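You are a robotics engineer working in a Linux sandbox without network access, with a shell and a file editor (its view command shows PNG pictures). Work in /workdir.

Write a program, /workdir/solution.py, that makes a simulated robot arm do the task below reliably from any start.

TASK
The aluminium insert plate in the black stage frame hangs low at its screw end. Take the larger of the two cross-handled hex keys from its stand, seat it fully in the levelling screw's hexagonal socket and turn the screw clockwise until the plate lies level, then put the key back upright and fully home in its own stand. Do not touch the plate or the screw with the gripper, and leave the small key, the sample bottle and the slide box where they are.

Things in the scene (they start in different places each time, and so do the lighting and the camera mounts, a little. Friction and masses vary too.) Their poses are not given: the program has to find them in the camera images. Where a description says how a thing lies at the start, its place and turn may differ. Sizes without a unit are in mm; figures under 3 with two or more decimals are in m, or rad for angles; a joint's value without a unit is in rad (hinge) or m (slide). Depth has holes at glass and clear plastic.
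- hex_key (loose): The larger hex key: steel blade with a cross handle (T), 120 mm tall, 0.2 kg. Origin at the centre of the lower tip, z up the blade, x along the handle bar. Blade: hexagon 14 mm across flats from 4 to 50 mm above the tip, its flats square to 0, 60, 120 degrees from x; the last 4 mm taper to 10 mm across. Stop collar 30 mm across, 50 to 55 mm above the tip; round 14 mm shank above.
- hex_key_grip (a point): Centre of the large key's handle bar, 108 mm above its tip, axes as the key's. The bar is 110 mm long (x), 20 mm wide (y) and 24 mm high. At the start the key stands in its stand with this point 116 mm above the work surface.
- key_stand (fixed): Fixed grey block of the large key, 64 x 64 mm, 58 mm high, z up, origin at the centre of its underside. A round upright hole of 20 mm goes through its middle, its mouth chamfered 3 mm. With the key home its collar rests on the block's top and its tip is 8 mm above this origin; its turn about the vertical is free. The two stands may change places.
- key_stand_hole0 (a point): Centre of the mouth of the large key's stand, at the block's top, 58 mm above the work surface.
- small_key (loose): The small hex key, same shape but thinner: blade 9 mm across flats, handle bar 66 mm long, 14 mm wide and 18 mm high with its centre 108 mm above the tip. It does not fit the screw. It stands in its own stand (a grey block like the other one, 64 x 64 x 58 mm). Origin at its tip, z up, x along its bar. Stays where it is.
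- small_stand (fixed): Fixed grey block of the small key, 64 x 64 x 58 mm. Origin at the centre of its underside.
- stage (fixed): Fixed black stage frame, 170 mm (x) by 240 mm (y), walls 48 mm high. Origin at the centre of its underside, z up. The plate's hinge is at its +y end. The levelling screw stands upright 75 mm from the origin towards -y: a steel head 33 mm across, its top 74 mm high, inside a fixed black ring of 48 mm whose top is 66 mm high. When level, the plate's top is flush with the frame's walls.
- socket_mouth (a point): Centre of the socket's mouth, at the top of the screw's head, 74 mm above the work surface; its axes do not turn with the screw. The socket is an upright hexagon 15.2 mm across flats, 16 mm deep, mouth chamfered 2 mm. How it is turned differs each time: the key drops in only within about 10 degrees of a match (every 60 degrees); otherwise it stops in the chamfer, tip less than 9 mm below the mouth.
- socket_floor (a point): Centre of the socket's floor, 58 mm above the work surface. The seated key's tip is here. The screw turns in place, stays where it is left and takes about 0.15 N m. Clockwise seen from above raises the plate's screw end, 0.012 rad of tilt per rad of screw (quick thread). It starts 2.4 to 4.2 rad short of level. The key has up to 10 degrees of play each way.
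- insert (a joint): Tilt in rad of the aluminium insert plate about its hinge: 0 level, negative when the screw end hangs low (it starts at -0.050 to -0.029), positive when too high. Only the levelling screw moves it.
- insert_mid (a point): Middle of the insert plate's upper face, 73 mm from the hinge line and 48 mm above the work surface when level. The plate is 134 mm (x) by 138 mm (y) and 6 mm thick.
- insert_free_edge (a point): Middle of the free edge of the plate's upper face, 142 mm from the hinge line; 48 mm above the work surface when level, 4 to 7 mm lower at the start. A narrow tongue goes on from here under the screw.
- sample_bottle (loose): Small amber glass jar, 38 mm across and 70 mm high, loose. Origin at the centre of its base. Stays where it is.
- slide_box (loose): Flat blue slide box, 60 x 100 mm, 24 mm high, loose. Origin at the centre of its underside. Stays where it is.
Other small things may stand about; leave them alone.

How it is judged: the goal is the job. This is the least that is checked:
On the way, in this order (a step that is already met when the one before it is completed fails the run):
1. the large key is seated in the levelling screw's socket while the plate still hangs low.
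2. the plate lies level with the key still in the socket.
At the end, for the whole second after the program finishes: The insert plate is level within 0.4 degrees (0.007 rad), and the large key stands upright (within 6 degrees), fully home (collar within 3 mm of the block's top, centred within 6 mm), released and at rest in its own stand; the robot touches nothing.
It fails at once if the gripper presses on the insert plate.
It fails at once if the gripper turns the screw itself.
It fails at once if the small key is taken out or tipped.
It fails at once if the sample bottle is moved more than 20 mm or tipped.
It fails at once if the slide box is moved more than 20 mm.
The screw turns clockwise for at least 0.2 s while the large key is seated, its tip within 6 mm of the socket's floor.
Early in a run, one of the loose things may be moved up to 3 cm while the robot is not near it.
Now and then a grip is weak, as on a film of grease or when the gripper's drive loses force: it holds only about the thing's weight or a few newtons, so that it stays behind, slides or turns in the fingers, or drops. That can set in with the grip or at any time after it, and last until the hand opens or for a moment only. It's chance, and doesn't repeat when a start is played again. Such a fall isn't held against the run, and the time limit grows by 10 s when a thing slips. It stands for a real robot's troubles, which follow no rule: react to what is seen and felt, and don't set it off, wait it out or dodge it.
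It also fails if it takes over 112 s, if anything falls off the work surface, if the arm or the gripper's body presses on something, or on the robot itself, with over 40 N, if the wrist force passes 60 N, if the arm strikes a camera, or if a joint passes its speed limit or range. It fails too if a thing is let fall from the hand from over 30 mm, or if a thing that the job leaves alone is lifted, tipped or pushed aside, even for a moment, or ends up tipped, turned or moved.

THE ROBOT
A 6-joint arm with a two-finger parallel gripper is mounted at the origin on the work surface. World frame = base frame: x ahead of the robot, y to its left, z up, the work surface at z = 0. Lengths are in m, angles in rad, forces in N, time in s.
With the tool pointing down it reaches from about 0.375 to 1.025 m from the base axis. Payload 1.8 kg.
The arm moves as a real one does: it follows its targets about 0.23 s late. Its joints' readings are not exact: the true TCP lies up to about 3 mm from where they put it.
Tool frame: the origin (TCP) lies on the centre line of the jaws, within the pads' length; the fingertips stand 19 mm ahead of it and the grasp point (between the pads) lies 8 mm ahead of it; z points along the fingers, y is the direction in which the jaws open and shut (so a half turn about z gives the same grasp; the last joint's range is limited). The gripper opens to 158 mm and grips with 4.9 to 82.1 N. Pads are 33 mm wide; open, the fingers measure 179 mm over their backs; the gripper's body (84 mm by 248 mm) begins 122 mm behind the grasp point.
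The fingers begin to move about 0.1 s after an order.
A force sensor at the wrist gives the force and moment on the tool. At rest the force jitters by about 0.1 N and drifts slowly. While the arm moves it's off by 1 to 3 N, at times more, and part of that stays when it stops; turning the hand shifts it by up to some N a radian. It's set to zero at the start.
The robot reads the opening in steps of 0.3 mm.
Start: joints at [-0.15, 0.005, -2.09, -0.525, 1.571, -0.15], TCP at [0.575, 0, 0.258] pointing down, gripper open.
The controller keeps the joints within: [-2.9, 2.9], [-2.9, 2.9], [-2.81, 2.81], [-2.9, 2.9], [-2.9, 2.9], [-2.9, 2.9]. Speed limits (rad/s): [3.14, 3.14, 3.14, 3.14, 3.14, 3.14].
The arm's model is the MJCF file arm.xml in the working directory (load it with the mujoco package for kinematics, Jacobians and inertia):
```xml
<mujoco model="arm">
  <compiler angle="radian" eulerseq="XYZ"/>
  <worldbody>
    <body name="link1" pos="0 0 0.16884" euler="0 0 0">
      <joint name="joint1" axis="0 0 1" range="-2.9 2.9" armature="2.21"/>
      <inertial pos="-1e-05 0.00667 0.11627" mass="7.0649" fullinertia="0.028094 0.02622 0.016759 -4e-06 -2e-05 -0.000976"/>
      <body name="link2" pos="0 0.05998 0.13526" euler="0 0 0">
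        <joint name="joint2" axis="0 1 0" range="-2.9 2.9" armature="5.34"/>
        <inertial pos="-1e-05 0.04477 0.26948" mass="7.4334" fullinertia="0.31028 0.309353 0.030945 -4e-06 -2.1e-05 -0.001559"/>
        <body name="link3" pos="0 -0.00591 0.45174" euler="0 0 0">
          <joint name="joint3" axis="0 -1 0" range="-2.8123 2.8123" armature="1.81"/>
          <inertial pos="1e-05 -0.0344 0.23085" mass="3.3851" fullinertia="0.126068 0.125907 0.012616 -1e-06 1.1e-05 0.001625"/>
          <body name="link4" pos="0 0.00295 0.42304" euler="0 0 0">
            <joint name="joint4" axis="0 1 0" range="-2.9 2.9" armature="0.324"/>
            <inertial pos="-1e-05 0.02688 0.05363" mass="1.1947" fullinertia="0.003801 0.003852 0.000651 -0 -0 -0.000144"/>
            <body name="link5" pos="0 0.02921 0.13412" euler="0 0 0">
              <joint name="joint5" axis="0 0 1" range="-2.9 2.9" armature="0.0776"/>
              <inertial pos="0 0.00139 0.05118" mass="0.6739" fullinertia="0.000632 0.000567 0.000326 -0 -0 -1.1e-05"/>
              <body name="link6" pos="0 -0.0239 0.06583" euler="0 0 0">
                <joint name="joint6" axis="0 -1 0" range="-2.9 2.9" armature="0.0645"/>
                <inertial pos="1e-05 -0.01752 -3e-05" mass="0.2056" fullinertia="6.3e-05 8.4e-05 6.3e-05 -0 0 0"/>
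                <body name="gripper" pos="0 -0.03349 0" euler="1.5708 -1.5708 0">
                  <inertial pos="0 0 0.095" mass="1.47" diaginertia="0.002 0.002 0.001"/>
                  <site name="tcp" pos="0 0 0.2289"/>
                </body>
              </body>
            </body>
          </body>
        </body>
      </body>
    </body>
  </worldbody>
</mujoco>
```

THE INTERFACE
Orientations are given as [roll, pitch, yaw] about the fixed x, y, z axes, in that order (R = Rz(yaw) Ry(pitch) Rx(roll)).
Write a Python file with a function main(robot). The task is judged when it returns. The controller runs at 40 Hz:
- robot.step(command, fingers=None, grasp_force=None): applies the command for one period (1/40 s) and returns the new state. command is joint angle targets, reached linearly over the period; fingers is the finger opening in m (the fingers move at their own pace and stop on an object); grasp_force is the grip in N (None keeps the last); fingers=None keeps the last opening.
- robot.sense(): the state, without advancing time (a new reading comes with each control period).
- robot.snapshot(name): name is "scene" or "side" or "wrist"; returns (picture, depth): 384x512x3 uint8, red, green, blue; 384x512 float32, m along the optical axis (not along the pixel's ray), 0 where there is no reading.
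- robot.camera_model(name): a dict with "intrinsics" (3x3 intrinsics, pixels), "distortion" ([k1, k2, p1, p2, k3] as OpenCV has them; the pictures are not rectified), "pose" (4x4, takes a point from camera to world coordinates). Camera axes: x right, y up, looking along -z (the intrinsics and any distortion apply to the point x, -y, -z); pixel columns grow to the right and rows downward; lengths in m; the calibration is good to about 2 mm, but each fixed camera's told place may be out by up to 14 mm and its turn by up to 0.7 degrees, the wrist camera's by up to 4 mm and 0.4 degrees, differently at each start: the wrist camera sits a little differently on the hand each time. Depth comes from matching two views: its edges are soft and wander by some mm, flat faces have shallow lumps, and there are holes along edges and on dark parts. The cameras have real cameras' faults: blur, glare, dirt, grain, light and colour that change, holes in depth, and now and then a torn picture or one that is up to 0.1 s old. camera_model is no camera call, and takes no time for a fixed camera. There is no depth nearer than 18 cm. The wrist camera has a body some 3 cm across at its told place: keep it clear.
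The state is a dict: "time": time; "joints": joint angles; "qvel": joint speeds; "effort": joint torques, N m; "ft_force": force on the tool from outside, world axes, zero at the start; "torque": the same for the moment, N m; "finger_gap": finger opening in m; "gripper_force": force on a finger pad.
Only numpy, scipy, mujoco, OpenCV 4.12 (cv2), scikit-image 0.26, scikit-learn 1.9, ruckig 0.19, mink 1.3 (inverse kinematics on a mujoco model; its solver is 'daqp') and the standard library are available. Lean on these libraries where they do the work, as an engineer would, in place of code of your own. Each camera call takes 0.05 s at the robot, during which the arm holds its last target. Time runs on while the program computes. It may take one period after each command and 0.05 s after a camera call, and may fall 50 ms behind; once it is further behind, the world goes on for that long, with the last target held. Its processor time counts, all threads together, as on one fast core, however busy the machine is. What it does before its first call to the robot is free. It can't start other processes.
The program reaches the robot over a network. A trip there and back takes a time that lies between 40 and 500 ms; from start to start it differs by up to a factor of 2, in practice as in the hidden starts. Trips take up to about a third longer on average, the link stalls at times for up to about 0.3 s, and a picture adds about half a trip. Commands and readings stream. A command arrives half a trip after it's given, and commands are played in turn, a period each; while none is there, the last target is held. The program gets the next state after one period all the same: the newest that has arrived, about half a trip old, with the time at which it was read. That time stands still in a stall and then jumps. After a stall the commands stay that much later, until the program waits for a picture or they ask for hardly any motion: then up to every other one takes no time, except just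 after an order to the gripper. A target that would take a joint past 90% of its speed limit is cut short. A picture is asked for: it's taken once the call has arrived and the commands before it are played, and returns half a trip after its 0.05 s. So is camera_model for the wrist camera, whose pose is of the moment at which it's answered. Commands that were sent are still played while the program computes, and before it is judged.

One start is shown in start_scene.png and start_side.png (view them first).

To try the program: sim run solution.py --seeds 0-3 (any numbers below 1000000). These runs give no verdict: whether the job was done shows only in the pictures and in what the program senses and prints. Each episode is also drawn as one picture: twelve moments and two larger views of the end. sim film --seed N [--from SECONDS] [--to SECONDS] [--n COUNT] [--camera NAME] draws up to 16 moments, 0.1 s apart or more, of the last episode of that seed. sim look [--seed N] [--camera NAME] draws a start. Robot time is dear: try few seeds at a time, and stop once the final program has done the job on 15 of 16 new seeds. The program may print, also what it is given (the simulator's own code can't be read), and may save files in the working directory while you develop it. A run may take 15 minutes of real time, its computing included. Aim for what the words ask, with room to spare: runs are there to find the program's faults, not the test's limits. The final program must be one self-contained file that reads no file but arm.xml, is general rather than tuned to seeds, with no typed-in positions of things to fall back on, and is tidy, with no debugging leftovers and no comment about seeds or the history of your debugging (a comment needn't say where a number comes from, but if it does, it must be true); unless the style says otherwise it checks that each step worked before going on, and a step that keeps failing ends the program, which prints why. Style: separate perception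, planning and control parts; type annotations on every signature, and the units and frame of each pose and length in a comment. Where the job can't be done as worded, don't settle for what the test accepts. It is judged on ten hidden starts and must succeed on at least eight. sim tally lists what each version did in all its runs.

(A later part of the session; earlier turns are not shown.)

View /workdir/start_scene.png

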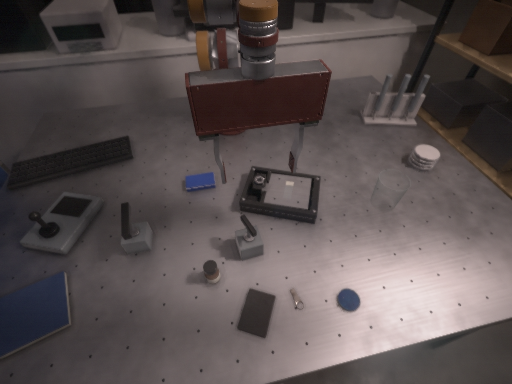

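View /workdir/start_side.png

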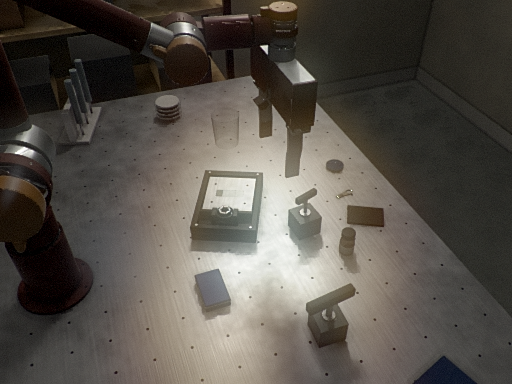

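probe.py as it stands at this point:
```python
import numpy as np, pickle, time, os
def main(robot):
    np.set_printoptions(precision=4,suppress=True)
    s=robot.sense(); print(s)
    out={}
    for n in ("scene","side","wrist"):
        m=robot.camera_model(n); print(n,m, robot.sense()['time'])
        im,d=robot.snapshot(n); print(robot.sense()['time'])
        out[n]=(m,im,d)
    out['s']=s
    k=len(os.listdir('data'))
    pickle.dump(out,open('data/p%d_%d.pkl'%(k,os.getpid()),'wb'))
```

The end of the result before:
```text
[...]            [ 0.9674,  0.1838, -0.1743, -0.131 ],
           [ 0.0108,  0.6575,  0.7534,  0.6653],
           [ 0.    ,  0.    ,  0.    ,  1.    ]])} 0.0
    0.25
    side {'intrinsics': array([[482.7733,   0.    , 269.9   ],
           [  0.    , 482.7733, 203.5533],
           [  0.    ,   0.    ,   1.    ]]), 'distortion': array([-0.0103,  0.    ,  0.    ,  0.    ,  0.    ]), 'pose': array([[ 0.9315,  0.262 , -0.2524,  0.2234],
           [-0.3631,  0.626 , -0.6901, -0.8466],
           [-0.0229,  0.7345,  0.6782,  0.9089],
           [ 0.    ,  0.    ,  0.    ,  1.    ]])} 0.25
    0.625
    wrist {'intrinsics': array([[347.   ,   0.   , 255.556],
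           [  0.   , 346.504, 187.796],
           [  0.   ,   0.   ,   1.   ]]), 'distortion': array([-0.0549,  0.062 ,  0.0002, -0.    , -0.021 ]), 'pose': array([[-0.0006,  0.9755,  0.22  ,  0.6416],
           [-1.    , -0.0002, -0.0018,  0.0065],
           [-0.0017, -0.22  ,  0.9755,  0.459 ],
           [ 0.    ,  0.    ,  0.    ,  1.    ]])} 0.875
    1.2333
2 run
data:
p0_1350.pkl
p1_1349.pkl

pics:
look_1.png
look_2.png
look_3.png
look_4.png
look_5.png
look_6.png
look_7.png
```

```bash
cd /workdir; python -c "
import cv2,numpy as np,pickle,glob
ims=[cv2.imread(f'pics/look_{i}.png') for i in range(1,8)]
print([i.shape for i in ims])
cv2.imwrite('m.png',np.vstack([np.hstack(ims[0:3]),np.hstack(ims[3:6])]) if ims[0].shape[1]<600 else np.vstack([np.hstack(ims[0:2]),np.hstack(ims[2:4]),np.hstack(ims[4:6])]))
for k,f in enumerate(sorted(glob.glob('data/p*'))):
    o=pickle.load(open(f,'rb'))
    a=np.hstack([o[n][1][...,::-1] for n in ('scene','side','wrist')])
    b=np.hstack([cv2.applyColorMap(np.clip((o[n][2]-lo)/(hi-lo)*255,0,255).astype('u1'),cv2.COLORMAP_TURBO) for n,lo,hi in (('scene',.5,1.5),('side',.8,1.8),('wrist',.2,.6))])
    cv2.imwrite(f'd{k}.png',np.vstack([a,b]))
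"
```

View /workdir/m.png

View /workdir/d0.png

View /workdir/d1.png

```text
[(384, 512, 3), (384, 512, 3), (384, 512, 3), (384, 512, 3), (384, 512, 3), (384, 512, 3), (384, 512, 3)]
```

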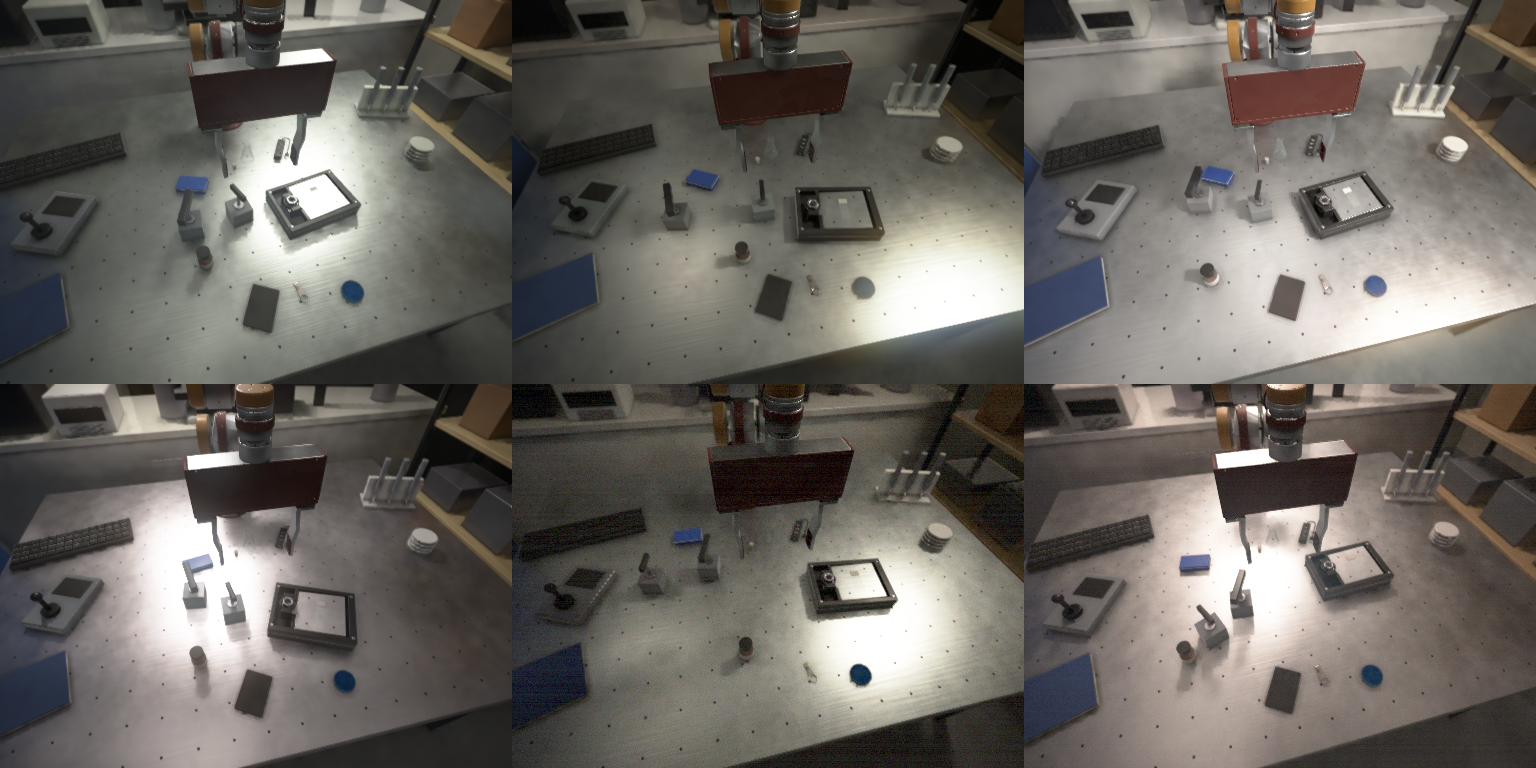

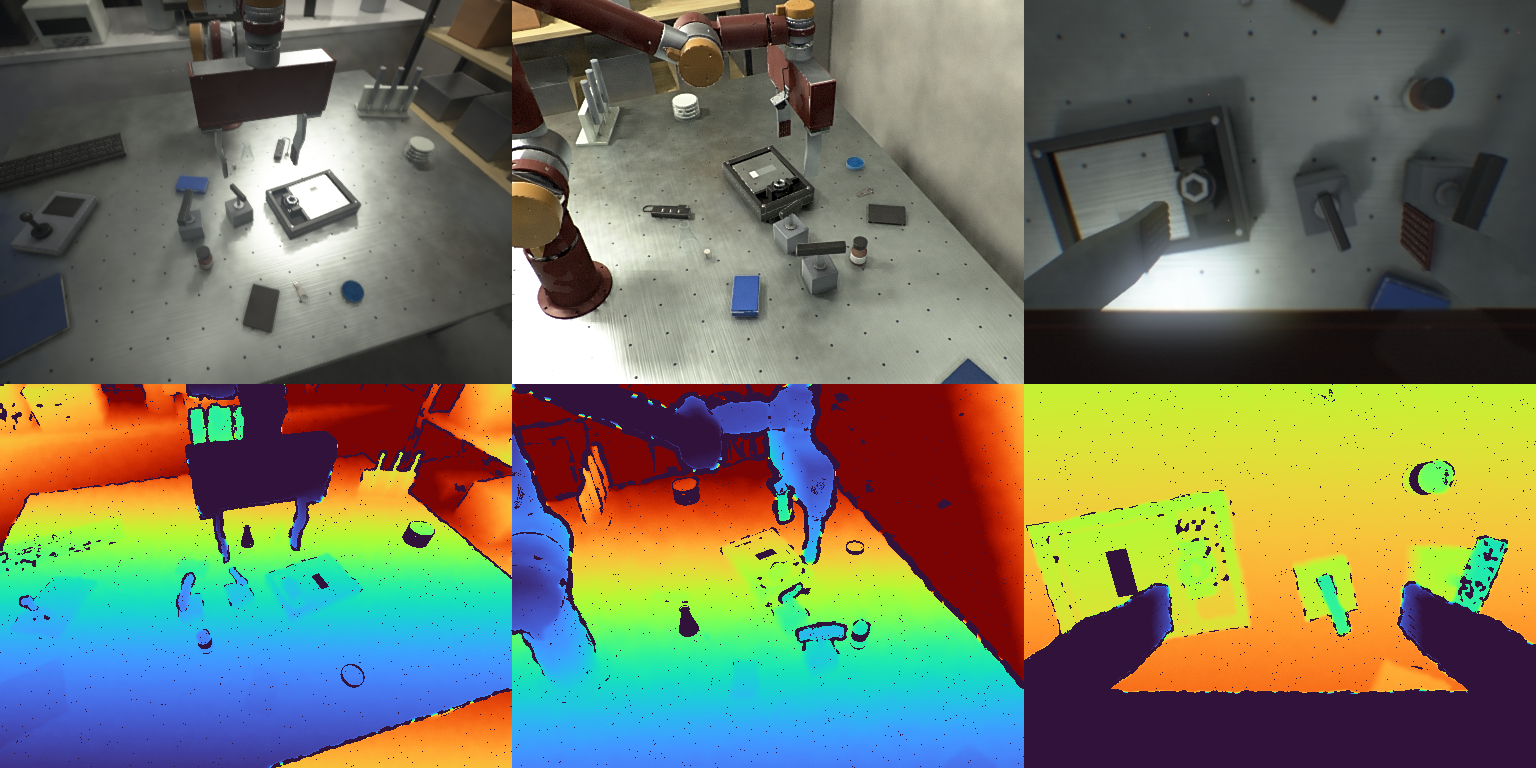

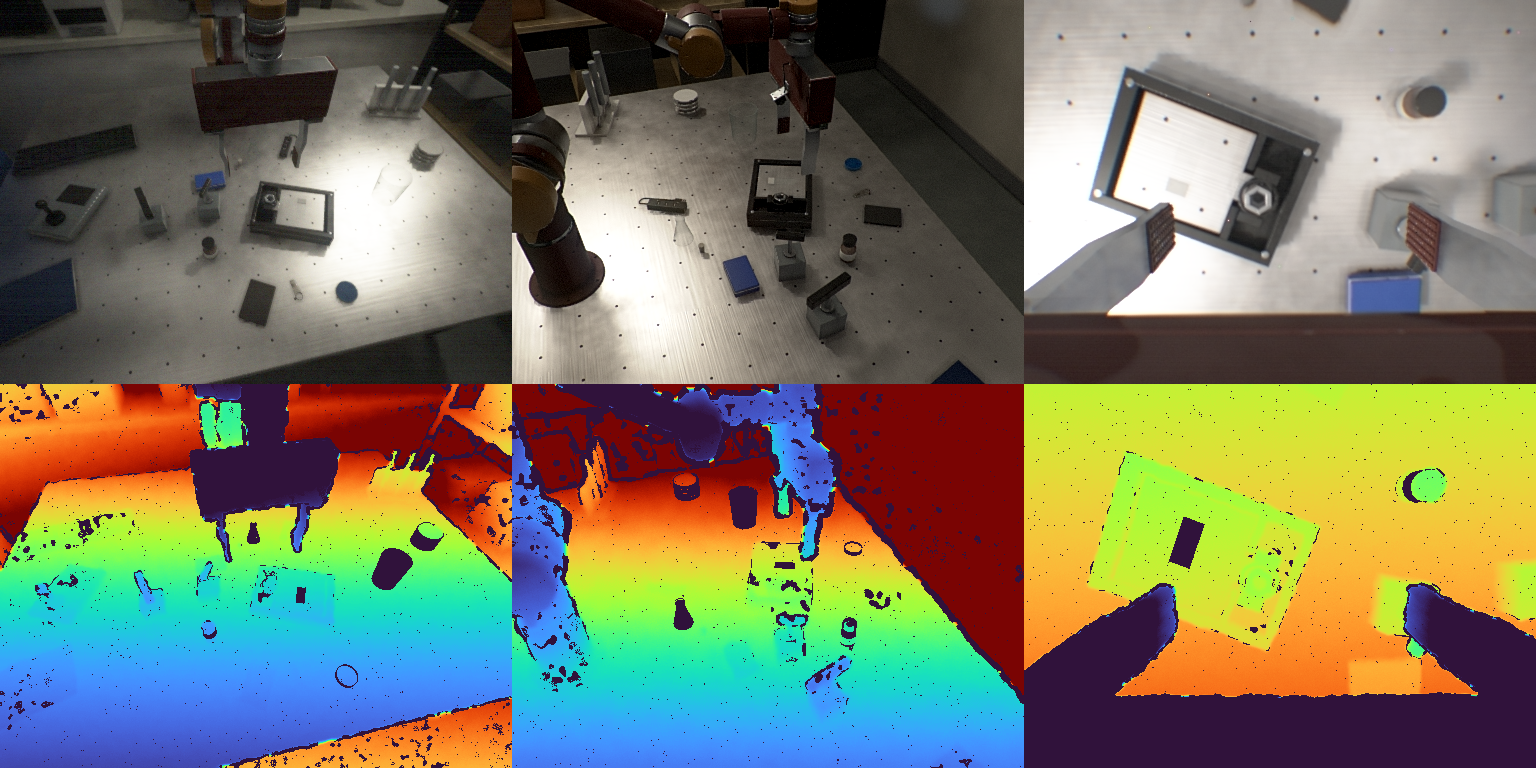

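```bash
cd /workdir; cat > util.py <<'E'
import numpy as np, cv2
def cloud(m,d):
    h,w=d.shape
    uv=np.stack(np.meshgrid(np.arange(w),np.arange(h)),-1).reshape(-1,1,2).astype('f4')
    n=cv2.undistortPoints(uv,m['intrinsics'],m['distortion']).reshape(h,w,2)
    P=np.dstack([n[...,0]*d,-n[...,1]*d,-d])
    return P@m['pose'][:3,:3].T+m['pose'][:3,3]
def col(z,lo,hi,valid=None):
    o=cv2.applyColorMap(np.clip((np.nan_to_num(z)-lo)/(hi-lo)*255,0,255).astype('u1'),cv2.COLORMAP_TURBO)
    if valid is not None:o[~valid]=0
    return o
E
python -c "
from util import *
import pickle,glob
rows=[]
for k,f in enumerate(sorted(glob.glob('data/p*'))):
    o=pickle.load(open(f,'rb'))
    for lo,hi in((-.02,.02),(.03,.13)):
        rows.append(np.hstack([col(cloud(o[n][0],o[n][2])[...,2],lo,hi,o[n][2]>0) for n in ('scene','side','wrist')]))
cv2.imwrite('m.png',np.vstack(rows))
import mujoco
m=mujoco.MjModel.from_xml_path('arm.xml');d=mujoco.MjData(m);d.qpos[:]=o['s']['joints'];mujoco.mj_forward(m,d)
T=np.eye(4);T[:3,:3]=d.site_xmat[0].reshape(3,3);T[:3,3]=d.site_xpos[0];np.set_printoptions(precision=4,suppress=True);print(T);print(np.linalg.inv(T)@o['wrist'][0]['pose']);print(d.xpos)
"
```

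View /workdir/m.png

```text
[[ 0.9999  0.     -0.0156  0.5685]
 [ 0.0001 -1.      0.0025  0.001 ]
 [-0.0156 -0.0025 -0.9999  0.2509]
 [ 0.      0.      0.      1.    ]]
[[-0.0006  0.9788  0.2046  0.0698]
 [ 1.      0.0007 -0.0006 -0.0059]
 [-0.0007  0.2046 -0.9788 -0.2092]
 [ 0.      0.      0.      1.    ]]
[[0.     0.     0.    ]
 [0.     0.     0.1688]
 [0.009  0.0593 0.3041]
 [0.0106 0.0531 0.7558]
 [0.371  0.0014 0.5403]
 [0.5079 0.0102 0.5382]
 [0.5726 0.0004 0.5133]
 [0.5721 0.0005 0.4798]]
```

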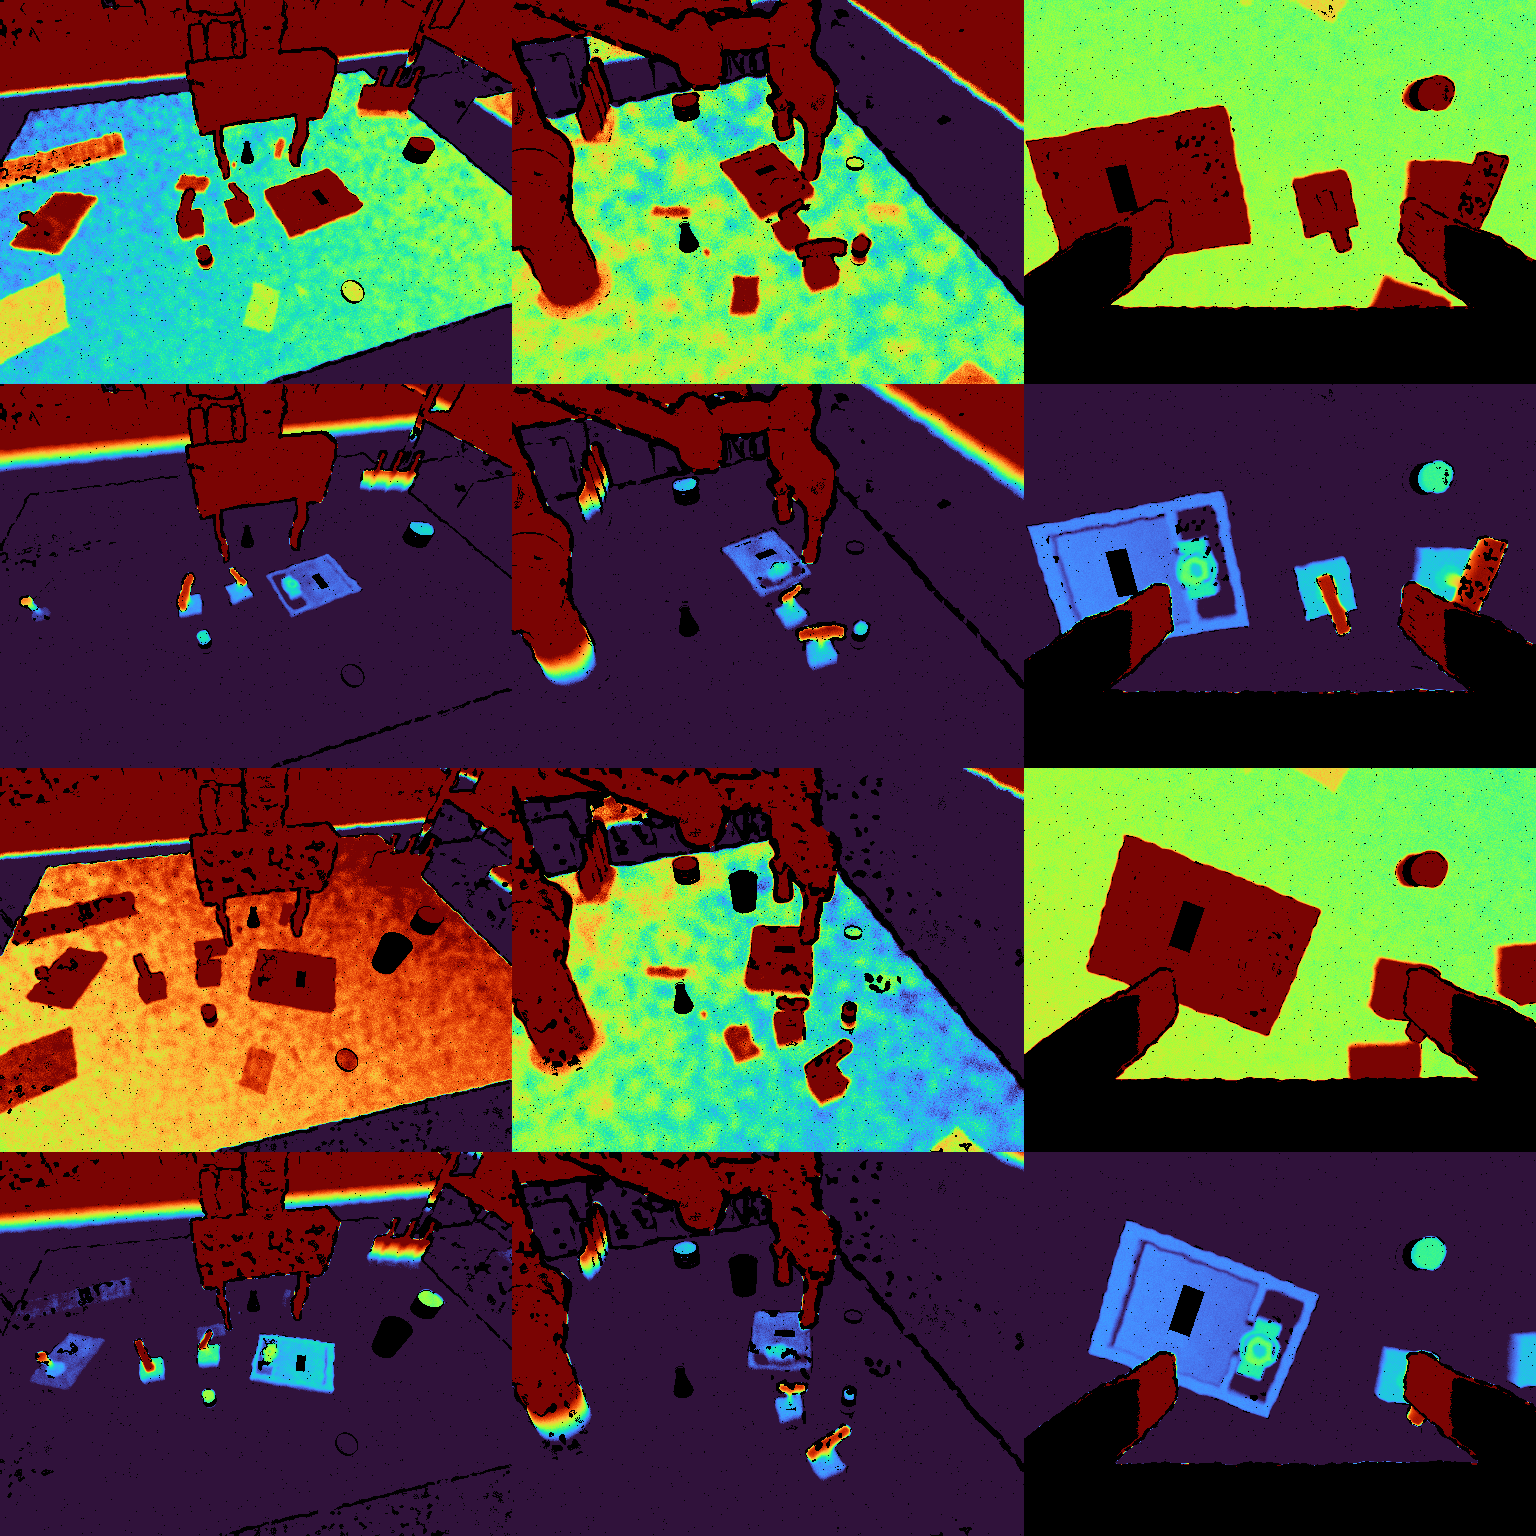

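```bash
cd /workdir; cat > probe.py <<'E'
import numpy as np, pickle, time, os
def main(robot):
    np.set_printoptions(precision=4,suppress=True)
    s=robot.sense()
    out={}
    for n in ("scene","side","wrist"):
        m=robot.camera_model(n)
        im,d=robot.snapshot(n)
        out[n]=(m,im,d)
    out['s']=s
    f='data/p_%d.pkl'%(os.getpid()); print(f,robot.sense()['time'], robot.sense()['joints']-s['joints'])
    pickle.dump(out,open(f,'wb'))
E
sim run probe.py --seeds 2-11 | grep -v peaks | grep -v printed
cat > probe2.py <<'E'
import numpy as np, pickle
def main(robot):
    np.set_printoptions(precision=4,suppress=True,linewidth=200)
    q0=robot.sense()['joints'].copy()
    for i in range(40): s=robot.step(q0)
    print(s['time'],s['joints']-q0,s['ft_force'])
    for sg,j in ((1,[0.2,0.2,0.3,0,0,1]),(1,[0,0,0,0,0,0]),(1,[0.002,0.002,0.002,0.002,0.002,0.002]),(1,[0,0,0,0,0,0])):
        q1=q0+np.array(j); qa=s.get('c',q0) if False else (q0 if 'qa' not in dir() else qb)
        for i in range(100):
            u=min(1,(i+1)/50);u=u**3*(10-15*u+6*u*u)
            c=qa+(q1-qa)*u
            s=robot.step(c)
            if i%8==3: print(i,s['time'],s['joints']-c,s['ft_force'],s['torque'])
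        qb=q1
E
sim run probe2.py --seeds 3
```

```text
seed 2: ran (2.61 s)
    data/p_1745.pkl 1.1917 [-0.      0.0001 -0.0002  0.0002 -0.     -0.    ]
seed 3: ran (2.77 s)
    data/p_1747.pkl 1.35 [-0.      0.0001 -0.0001  0.0001 -0.0001  0.    ]
seed 4: ran (3.16 s)
    data/p_1748.pkl 1.7167 [-0.      0.     -0.0002  0.0001 -0.0001 -0.    ]
seed 5: ran (3.45 s)
    data/p_1750.pkl 1.9667 [-0.      0.0001 -0.0002  0.0001 -0.0001  0.    ]
seed 6: ran (3.03 s)
    data/p_2380.pkl 1.6 [-0.      0.0001 -0.0002  0.0002 -0.0001 -0.    ]
seed 7: ran (3.18 s)
    data/p_2383.pkl 1.7417 [-0.      0.     -0.0001  0.0001 -0.0001  0.    ]
seed 8: ran (3.04 s)
    data/p_2386.pkl 1.6083 [-0.      0.0001 -0.0002  0.0001 -0.0001 -0.    ]
seed 9: ran (3.47 s)
    data/p_2389.pkl 1.9917 [-0.0001  0.0001 -0.0002  0.0001 -0.0001 -0.    ]
seed 10: ran (3.18 s)
    data/p_2958.pkl 1.7417 [-0.      0.0001 -0.0002  0.0001 -0.0001  0.    ]
seed 11: ran (2.93 s)
    data/p_3013.pkl 1.45 [-0.0001  0.0001 -0.0002  0.0002 -0.0001 -0.    ]
10 run
seed 3: ran (12.44 s)
  peaks (forces smoothed over 0.04 s; joint_speed as a share of its limit): {'wrist_N': 1.88, 'joint_speed': 0.44}
  printed:
    0.875 [-0.      0.0001 -0.0002  0.0002 -0.0001  0.    ] [-0.0246 -0.3406 -0.7451]
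    3 0.9917 [-0.001  -0.0008 -0.0015  0.0001 -0.0001 -0.0045] [-0.1074 -0.5473 -0.7669] [-0.0141  0.0256  0.0003]
    11 1.1833 [-0.0187 -0.0186 -0.0281  0.0001 -0.0001 -0.0933] [-0.1305 -0.4989 -0.7598] [-0.0056  0.016  -0.0076]
    19 1.3667 [-0.0635 -0.0634 -0.0954  0.0001 -0.0001 -0.3139] [-0.3536 -0.4877 -0.325 ] [-0.0093  0.0253  0.0076]
    27 1.5833 [-0.1108 -0.1138 -0.1659  0.0001 -0.0006 -0.5361] [-1.4963 -1.1119  0.134 ] [-0.1067  0.0956  0.0192]
    35 1.7917 [-0.1232 -0.1257 -0.1841  0.0002 -0.0004 -0.5961] [ 0.1712 -1.4516 -0.4423] [-0.0593  0.0967 -0.0116]
    43 1.9833 [-0.1002 -0.1021 -0.1495  0.0003 -0.0002 -0.4825] [ 0.2643 -0.6017 -0.6596] [-0.032   0.1171  0.0058]
    51 2.1833 [-0.0531 -0.0547 -0.0793  0.0001  0.0002 -0.2528] [ 0.011   0.2135 -0.6847] [0.0504 0.113  0.0006]
    59 2.3833 [-0.0203 -0.0217 -0.0309  0.0002  0.0002 -0.0908] [-0.0878  0.5744  0.2041] [0.0365 0.1299 0.0029]
    67 2.5917 [-0.0061 -0.007  -0.0094  0.0003 -0.     -0.0201] [ 0.0552 -0.1357 -1.0102] [ 0.0027  0.1607 -0.0028]
    75 2.7917 [-0.002  -0.0022 -0.0027  0.0004 -0.0001 -0.004 ] [-0.0672 -0.675  -0.6981] [-0.0104  0.1806 -0.0028]
    83 2.975 [-0.0006 -0.0006 -0.0009  0.0004 -0.0001 -0.0009] [-0.1414 -0.5986 -0.715 ] [-0.0084  0.2029 -0.0005]
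    91 3.1917 [-0.0001 -0.0001 -0.0002  0.0004 -0.0001 -0.0001] [-0.0891 -0.4268 -0.7042] [-0.0214  0.1966  0.    ]
    99 3.375 [ 0.     -0.     -0.0001  0.0004 -0.0001 -0.    ] [-0.0424 -0.6587 -0.535 ] [-0.019   0.1987 -0.0114]
    3 3.475 [ 0.0009  0.0009  0.0013  0.0004 -0.0001  0.0045] [ 0.0365 -0.438  -0.7644] [-0.031   0.1839 -0.0129]
    11 3.6833 [ 0.0187  0.0187  0.028   0.0004 -0.0001  0.0933] [ 0.0267 -0.6714 -0.5422] [-0.0296  0.1974 -0.016 ]
    19 3.8917 [ 0.0635  0.0635  0.0952  0.0003 -0.0001  0.3158] [-0.0953 -0.3696 -0.5315] [-0.0188  0.1905 -0.0243]
    27 4.0833 [0.1173 0.1162 0.1711 0.0004 0.0005 0.5516] [-0.2962  0.943  -0.4723] [ 0.1002  0.1554 -0.0113]
    35 4.275 [0.1369 0.135  0.1993 0.0001 0.0002 0.6442] [ 1.0766  0.2917 -0.2085] [0.0538 0.0992 0.0057]
    43 4.4833 [ 0.1079  0.1056  0.1561  0.0002 -0.0002  0.5019] [-0.0649  0.1968 -0.1255] [-0.03    0.0971 -0.0017]
    51 4.6833 [ 0.0582  0.0553  0.0817  0.0003 -0.0005  0.2574] [-0.3251 -0.9518 -0.5963] [-0.0666  0.1142  0.0051]
    59 4.8917 [ 0.0223  0.0189  0.028   0.0003 -0.0005  0.0805] [-0.8535  0.0417 -1.0953] [-0.0566  0.115   0.0185]
    67 5.0417 [ 0.0117  0.0081  0.0123  0.0002 -0.0001  0.0272] [-0.0129 -0.18   -0.8803] [-0.0001  0.0318 -0.0021]
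    75 5.275 [ 0.0037  0.0021  0.003   0.0002 -0.0001  0.0043] [-0.1818  0.0109 -0.9649] [-0.0151  0.0353 -0.0016]
    83 5.4917 [ 0.0007  0.0005  0.0008  0.0001 -0.0001  0.0008] [-0.047  -0.1935 -0.8419] [-0.004   0.0158 -0.0019]
    91 5.675 [-0.0001  0.0001  0.0003  0.0001 -0.0001  0.0002] [ 0.2511 -0.2814 -0.6489] [-0.0142  0.0187 -0.0013]
    99 5.8833 [-0.0001 -0.      0.0001  0.0001 -0.0001  0.    ] [ 0.111   0.0711 -0.7145] [-0.012   0.0125 -0.0001]
    3 5.95 [-0.0002 -0.      0.      0.0001 -0.0001  0.    ] [ 0.1195 -0.1378 -0.6387] [-0.0162  0.0187 -0.0061]
    11 6.1667 [-0.0003 -0.0002 -0.0002 -0.0001 -0.0003 -0.0002] [ 0.0727  0.0447 -0.6797] [-0.0094  0.0316 -0.0075]
    19 6.3667 [-0.0008 -0.0006 -0.0006 -0.0005 -0.0007 -0.0006] [ 0.0021 -0.1941 -0.6901] [-0.01    0.0263 -0.0049]
    27 6.575 [-0.0014 -0.0012 -0.0012 -0.0011 -0.0013 -0.0012] [ 0.0913 -0.0211 -0.7045] [-0.0138  0.0322 -0.0071]
    35 6.7333 [-0.0019 -0.0017 -0.0017 -0.0016 -0.0013 -0.0017] [ 0.1645  0.0101 -0.5867] [-0.0127  0.0289 -0.007 ]
    43 6.9667 [-0.0021 -0.002  -0.002  -0.0018 -0.001  -0.002 ] [ 0.0183  0.009  -0.5107] [-0.0051  0.0101 -0.0082]
    51 7.1917 [-0.0021 -0.002  -0.002  -0.0019 -0.0004 -0.002 ] [-0.2095 -0.1149 -0.5949] [-0.0229  0.0182  0.0042]
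    59 7.3167 [-0.0022 -0.002  -0.002  -0.0019 -0.0002 -0.0012] [-0.2076 -0.0617 -0.6796] [-0.0097  0.0231  0.0019]
    67 7.5667 [-0.0022 -0.002  -0.002  -0.0019 -0.     -0.0004] [-0.1365 -0.1633 -0.8017] [-0.0099  0.0149 -0.0042]
    75 7.7917 [-0.002  -0.0012 -0.0009 -0.0012 -0.0002 -0.0001] [-0.0805 -0.5052 -0.6338] [-0.0358  0.0147 -0.0063]
    83 7.9833 [-0.0006 -0.0003 -0.0003 -0.0003 -0.     -0.    ] [-0.2553 -0.2406 -0.7362] [-0.0135  0.0149  0.0032]
    91 8.175 [ 0.     -0.     -0.0001 -0.0001 -0.     -0.    ] [-0.1203 -0.2629 -0.7857] [-0.0143  0.0145 -0.0013]
    99 8.3833 [ 0.0001  0.     -0.     -0.0001 -0.     -0.    ] [-0.2599 -0.3522 -0.6522] [-0.0263  0.0214  0.0078]
    3 8.475 [ 0.0002  0.     -0.     -0.      0.      0.    ] [-0.225  -0.3709 -0.6449] [-0.0087  0.0181 -0.0031]
    11 8.6583 [0.0003 0.0002 0.0002 0.0002 0.0002 0.0002] [-0.2202 -0.2153 -0.7233] [-0.0155  0.013  -0.0124]
    19 8.875 [0.0008 0.0007 0.0006 0.0006 0.0006 0.0006] [-0.2195 -0.424  -0.6784] [-0.0153  0.0284 -0.0031]
    27 9.05 [0.0014 0.0012 0.0012 0.0012 0.0012 0.0012] [-0.303  -0.1569 -0.8212] [-0.0175  0.0251 -0.003 ]
    35 9.2917 [0.0019 0.0017 0.0018 0.0017 0.0017 0.0017] [-0.2631 -0.3079 -0.7095] [-0.015   0.0224  0.0064]
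    43 9.4917 [0.0021 0.002  0.002  0.0019 0.002  0.002 ] [-0.2363 -0.3054 -0.8293] [-0.0244  0.0133  0.0112]
    51 9.6917 [0.0021 0.002  0.002  0.002  0.002  0.002 ] [-0.193  -0.2199 -0.7664] [-0.0125  0.0132 -0.0083]
    59 9.875 [0.0021 0.002  0.002  0.002  0.001  0.001 ] [-0.3556 -0.395  -0.7124] [-0.0272  0.021   0.0007]
    67 10.0667 [0.0021 0.002  0.002  0.002  0.0004 0.0004] [-0.1379 -0.1183 -0.6609] [-0.0228  0.033   0.0115]
    75 10.2667 [0.0021 0.0016 0.0015 0.002  0.0002 0.0002] [-0.1251 -0.4968 -0.6082] [-0.0217  0.0287 -0.0117]
    83 10.4667 [0.0013 0.0003 0.0004 0.002  0.0001 0.0001] [-0.5484 -0.2805 -0.6748] [-0.0226  0.0184 -0.0123]
    91 10.6583 [0.0002 0.     0.0002 0.0005 0.0002 0.    ] [-0.3531 -0.2851 -0.5214] [-0.0194  0.0272  0.0067]
    99 10.875 [-0.0001 -0.      0.0001  0.0002 -0.0002  0.    ] [-0.2684 -0.2619 -0.6589] [-0.0048  0.0266 -0.0054]
seed 3 drawn, picture: /workdir/pics/film_13_3.png
1 run
```

```bash
cd /workdir; cat > t1.py <<'E'
from util import *
import pickle,glob
def level(P,valid):
    r=np.hypot(P[...,0],P[...,1])
    Q=P[valid&(r>.25)&(r<1.0)&(P[...,0]>.1)&(abs(P[...,2])<.04)][::5]
    A=np.c_[Q[:,:2],np.ones(len(Q))];c=np.array([0,0,np.median(Q[:,2])])
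    for t in (.015,.008,.005,.004):
        k=abs(Q[:,2]-A@c)<t;c=np.linalg.lstsq(A[k],Q[k,2],rcond=None)[0]
    P=P.copy();P[...,2]-=P[...,0]*c[0]+P[...,1]*c[1]+c[2];return P
tiles=[]
for f in sorted(glob.glob('data/p*')):
    o=pickle.load(open(f,'rb'));r=[]
    for n in ('scene','side'):
        P=level(cloud(o[n][0],o[n][2]),o[n][2]>0)[o[n][2]>0]
        P=P[P[:,2]<.16]
        i=((.9-P[:,0])/.004).astype(int);j=((.45-P[:,1])/.004).astype(int)
        k=(i>=0)&(i<160)&(j>=0)&(j<240)
        H=np.full((160,240),-1.);np.maximum.at(H,(i[k],j[k]),P[k,2])
        r.append(col(H,0,.14,H>-1))
    tiles.append(np.hstack(r))
m=np.vstack([np.hstack(tiles[i:i+2]) for i in range(0,12,2)])
cv2.imwrite('m.png',cv2.resize(m,None,fx=1.6,fy=1.6,interpolation=cv2.INTER_NEAREST))
E
python t1.py
```

View /workdir/m.png

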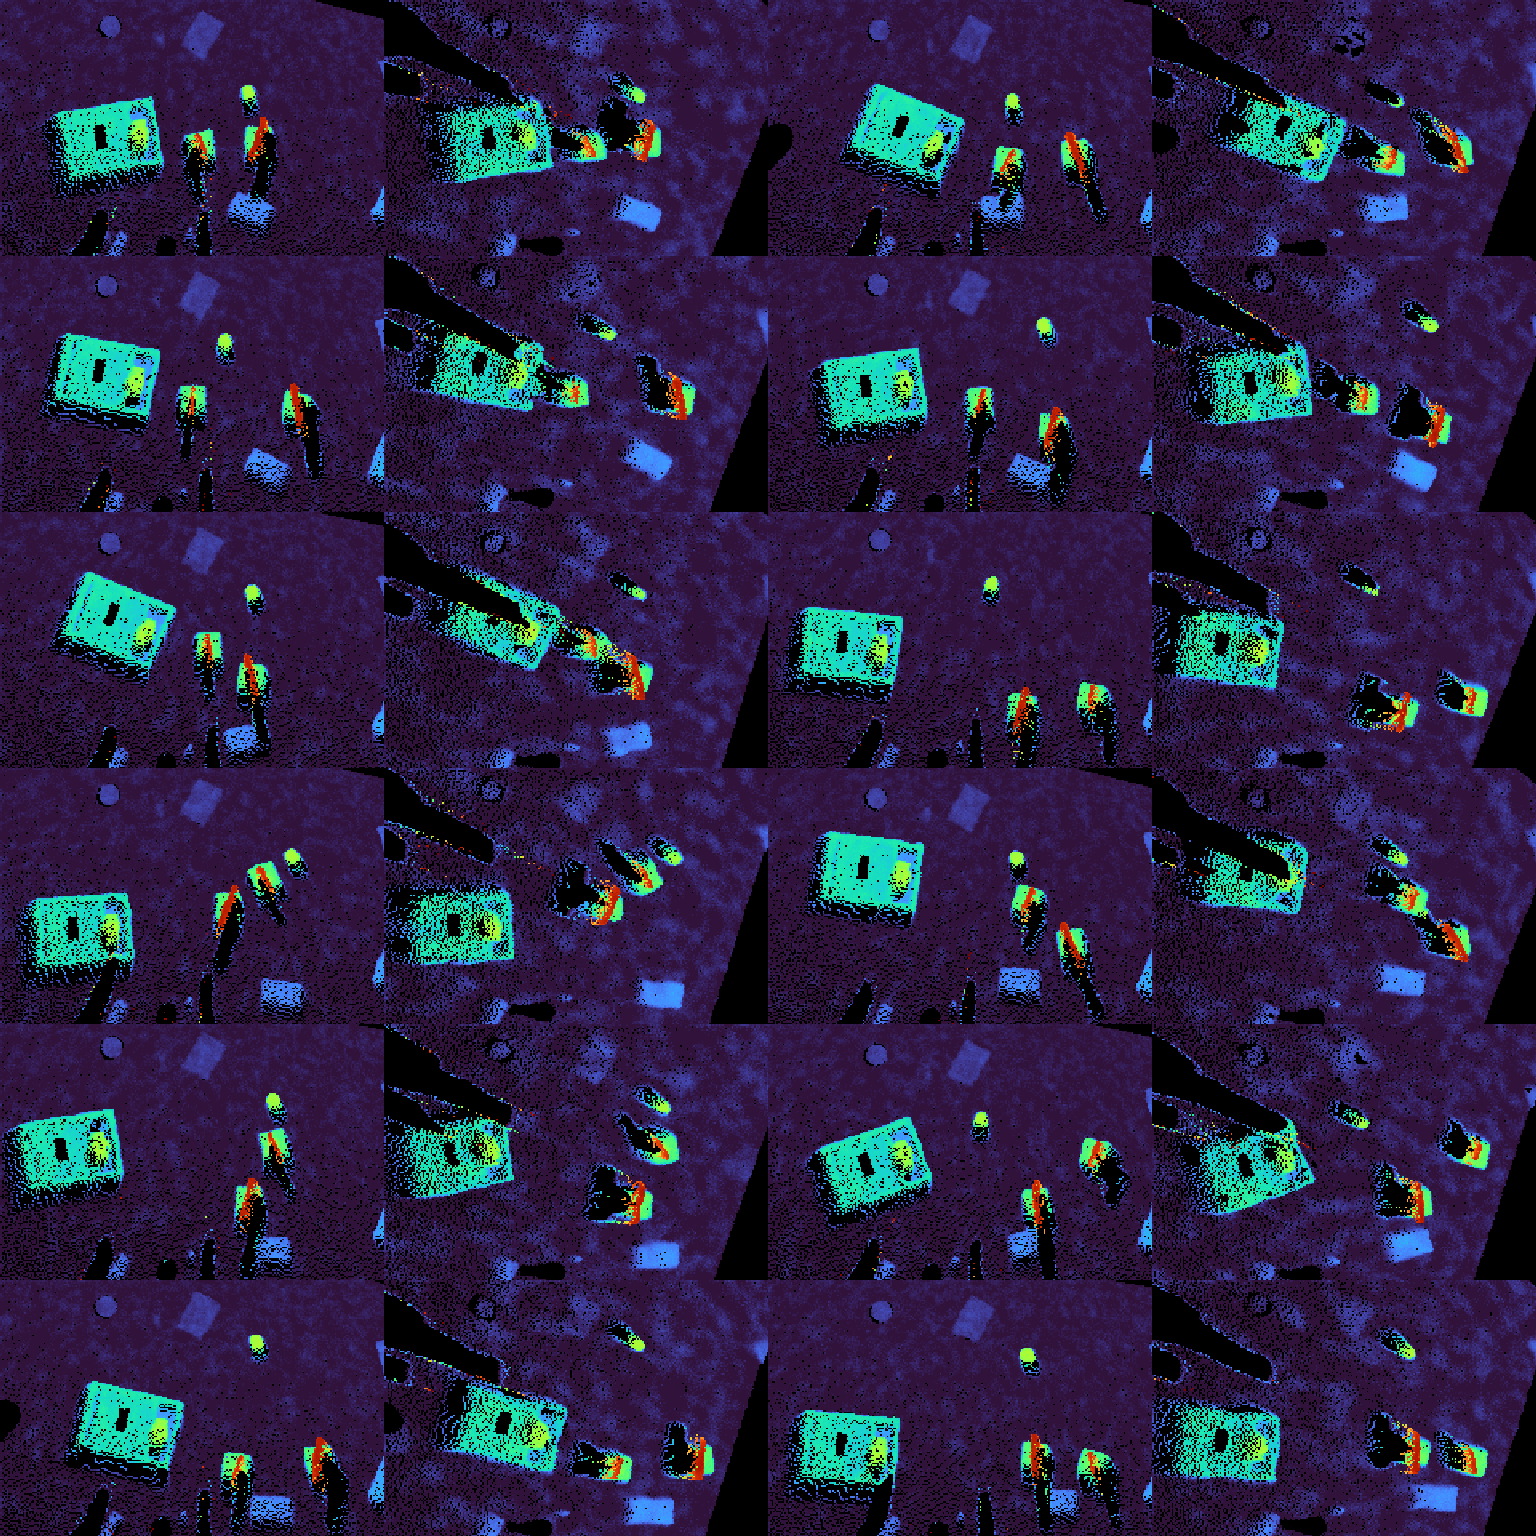

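```bash
cd /workdir; cat > base.py <<'E'
from __future__ import annotations
from dataclasses import dataclass
from typing import Any, Callable
import cv2, mujoco, numpy as np
from scipy.spatial.transform import Rotation
Array=np.ndarray
DT=1/40
def rot2(a): return np.array([[np.cos(a),-np.sin(a)],[np.sin(a),np.cos(a)]])
def down(p,yaw):
    T=np.eye(4);T[:3,:3]=Rotation.from_euler('xyz',[np.pi,0,yaw]).as_matrix();T[:3,3]=p;return T
class Kin:
    def __init__(s):
        s.m=mujoco.MjModel.from_xml_path('arm.xml');s.d=mujoco.MjData(s.m)
    def fk(s,q):
        s.d.qpos[:]=q;mujoco.mj_kinematics(s.m,s.d);T=np.eye(4);T[:3,:3]=s.d.site_xmat[0].reshape(3,3);T[:3,3]=s.d.site_xpos[0];return T
    def ik(s,T,q):
        q=q.copy();J=np.zeros((6,6))
        for _ in range(30):
            C=s.fk(q);e=np.r_[T[:3,3]-C[:3,3],Rotation.from_matrix(T[:3,:3]@C[:3,:3].T).as_rotvec()]
            if abs(e).max()<1e-6:break
            mujoco.mj_comPos(s.m,s.d);mujoco.mj_jacSite(s.m,s.d,J[:3],J[3:],0)
            q+=np.linalg.solve(J,e)
        return q
def cloud(m,d):
    h,w=d.shape
    uv=np.stack(np.meshgrid(np.arange(w),np.arange(h)),-1).reshape(-1,1,2).astype('f4')
    n=cv2.undistortPoints(uv,m['intrinsics'],m['distortion']).reshape(h,w,2)
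    P=np.dstack([n[...,0]*d,-n[...,1]*d,-d])
    return P@m['pose'][:3,:3].T+m['pose'][:3,3]
def level(P):
    r=np.hypot(P[:,0],P[:,1])
    Q=P[(r>.25)&(r<1.0)&(P[:,0]>.1)&(abs(P[:,2])<.04)][::5]
    A=np.c_[Q[:,:2],np.ones(len(Q))];c=np.array([0,0,np.median(Q[:,2])])
    for t in (.015,.008,.005,.004):
        k=abs(Q[:,2]-A@c)<t;c=np.linalg.lstsq(A[k],Q[k,2],rcond=None)[0]
    P=P.copy();P[:,2]-=P[:,0]*c[0]+P[:,1]*c[1]+c[2];return P
CELL=.005;ORG=np.array([0,-1.05]);SH=(210,420)
def layer(clouds,lo,hi):
    o=np.zeros(SH,'f4')
    for P in clouds:
        ij=np.round((P[(P[:,2]>lo)&(P[:,2]<hi),:2]-ORG)/CELL).astype(int)
        ij=ij[((ij>=0)&(ij<SH)).all(1)];g=np.zeros(SH,'f4');g[ij[:,0],ij[:,1]]=1;o+=g
    return o/len(clouds)
def match(layers,templ,rad,yaws):
    n=int(rad/CELL);g=np.stack(np.mgrid[-n:n+1,-n:n+1],-1)*CELL
    G=np.stack(np.indices(SH),-1)*CELL+ORG;r=np.linalg.norm(G,axis=-1);ok=(r>.35)&(r<1.0)
    best=(-1e9,)
    for a in yaws:
        l=g@rot2(a);S=sum(cv2.filter2D(L,-1,w.astype('f4'),borderType=cv2.BORDER_CONSTANT) for L,w in zip(layers,templ(l[...,0],l[...,1])))*ok
        i=np.unravel_index(S.argmax(),SH)
        if S[i]>best[0]:best=(S[i],G[i],a)
    return best
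def coarse(clouds):
    low=layer(clouds,-.02,.015);mid=layer(clouds,.036,.056);blk=layer(clouds,.056,.085);high=layer(clouds,.105,.135)
    def st(x,y):
        ins=(abs(x)<.085)&(abs(y)<.12);ring=(abs(x)<.105)&(abs(y)<.14)&~ins;scr=np.hypot(x,y+.075)<.025
        return [ring*1.-ins, 1.*(ins&~scr)-ring, 4.*scr-ring]
    s=match([low,mid,blk],st,.18,np.radians(np.arange(-180,180,10)))
    def ky(x,y):
        bar=(abs(x)<.056)&(abs(y)<.012);ar=(abs(x)<.08)&(abs(y)<.04)&~((abs(x)<.065)&(abs(y)<.02));b=np.hypot(x,y)<.034
        return [bar*1.-ar*.5,b*.15, -.15*b]
    k=match([high,np.maximum(mid,blk),low],ky,.09,np.radians(np.arange(-90,90,10)))
    return s,k
E
cat > t2.py <<'E'
from base import *
import pickle,glob,time
for f in sorted(glob.glob('data/p*')):
    o=pickle.load(open(f,'rb'));t=time.process_time()
    cl=[level(cloud(o[n][0],o[n][2])[o[n][2]>0]) for n in ('scene','side')]
    print(f,coarse(cl),time.process_time()-t)
E
python t2.py
cat base.py > probe3.py; cat >> probe3.py <<'E'
import pickle,os
def main(robot):
    K=Kin();q=robot.sense()['joints'].copy();cl=[]
    for n in ('scene','side'):
        im,d=robot.snapshot(n);cl.append(level(cloud(robot.camera_model(n),d)[d>0]))
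    st,ky=coarse(cl);print(st,ky)
    T=K.fk(q);cur=np.r_[T[:3,3],0.];views=[]
    def go(tg,dur):
        nonlocal cur,q
        n=int(dur*40)
        for i in range(n):
            u=(i+1)/n;u=u**3*(10-15*u+6*u*u);c=cur+(tg-cur)*u;q=K.ik(down(c[:3],c[3]),q);robot.step(q)
        cur=tg
        for i in range(25):robot.step(q)
    def shot(tag):
        im,d=robot.snapshot('wrist');s=robot.sense();m=robot.camera_model('wrist');views.append(dict(tag=tag,im=im,d=d,m=m,q=s['joints'],qc=q.copy(),q2=robot.sense()['joints']))
    sock=st[1]+rot2(st[2])@[0,-.075]
    a=st[2]+np.pi/2
    go(np.r_[sock,.17,a-np.pi],1.6);shot('s');go(np.r_[sock,.17,a],2.2);shot('s');shot('s')
    go(np.r_[sock,.11,a],.8);shot('s');go(np.r_[sock,.11,a-np.pi],2.2);shot('s');go(np.r_[sock,.19,a-np.pi],.8)
    a=ky[2]
    go(np.r_[ky[1],.17,a-np.pi/2],1.8);shot('k');go(np.r_[ky[1],.17,a+np.pi/2],2.2);shot('k');go(np.r_[ky[1],.17,a],1.2);shot('k')
    f='data/v_%d.pkl'%os.getpid();print(f);pickle.dump(dict(st=st,ky=ky,views=views),open(f,'wb'))
E
```

```text
data/p0_1350.pkl ((np.float32(1678.5), array([0.55 , 0.175]), np.float64(0.17453292519943295)), (np.float32(90.450005), array([ 0.555, -0.2  ]), np.float64(-0.17453292519943295))) 0.870429778
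data/p1_1349.pkl ((np.float32(1703.0), array([0.565, 0.105]), np.float64(-0.3490658503988659)), (np.float32(91.8), array([ 0.52 , -0.315]), np.float64(0.3490658503988659))) 0.7740555419999999
data/p_1745.pkl ((np.float32(1549.5), array([0.605, 0.185]), np.float64(-0.17453292519943295)), (np.float32(94.975006), array([ 0.535, -0.29 ]), np.float64(0.17453292519943295))) 0.7364459080000003
data/p_1747.pkl ((np.float32(1701.0), array([0.575, 0.185]), np.float64(0.17453292519943295)), (np.float32(97.25), array([ 0.47, -0.26]), np.float64(-0.3490658503988659))) 0.7649369250000002
data/p_1748.pkl ((np.float32(1596.5), array([0.625, 0.155]), np.float64(-0.3490658503988659)), (np.float32(91.225), array([ 0.49 , -0.175]), np.float64(0.17453292519943295))) 0.7814124820000004
data/p_1750.pkl ((np.float32(1648.0), array([0.565, 0.25 ]), np.float64(-0.17453292519943295)), (np.float32(87.475), array([ 0.405, -0.18 ]), np.float64(-0.3490658503988659))) 0.767766215
data/p_2380.pkl ((np.float32(1560.0), array([0.495, 0.25 ]), np.float64(0.17453292519943295)), (np.float32(89.1), array([ 0.555, -0.115]), np.float64(-0.3490658503988659))) 0.7879688169999994
data/p_2383.pkl ((np.float32(1526.0), array([0.64, 0.19]), np.float64(-0.17453292519943295)), (np.float32(97.174995), array([ 0.46, -0.31]), np.float64(0.5235987755982988))) 0.7998434899999998
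data/p_2386.pkl ((np.float32(1525.0), array([0.58, 0.27]), np.float64(0.17453292519943295)), (np.float32(79.75), array([ 0.455, -0.175]), np.float64(-0.17453292519943295))) 0.8175993150000007
data/p_2389.pkl ((np.float32(1629.0), array([0.545, 0.185]), np.float64(0.3490658503988659)), (np.float32(85.55), array([ 0.455, -0.215]), np.float64(0.0))) 0.7979363020000001
data/p_2958.pkl ((np.float32(1714.5), array([0.535, 0.13 ]), np.float64(-0.17453292519943295)), (np.float32(101.325005), array([ 0.45, -0.34]), np.float64(-0.17453292519943295))) 0.7501229810000005
data/p_3013.pkl ((np.float32(1553.0), array([0.485, 0.255]), np.float64(-0.17453292519943295)), (np.float32(82.475), array([ 0.465, -0.21 ]), np.float64(0.0))) 0.7674677629999991
```

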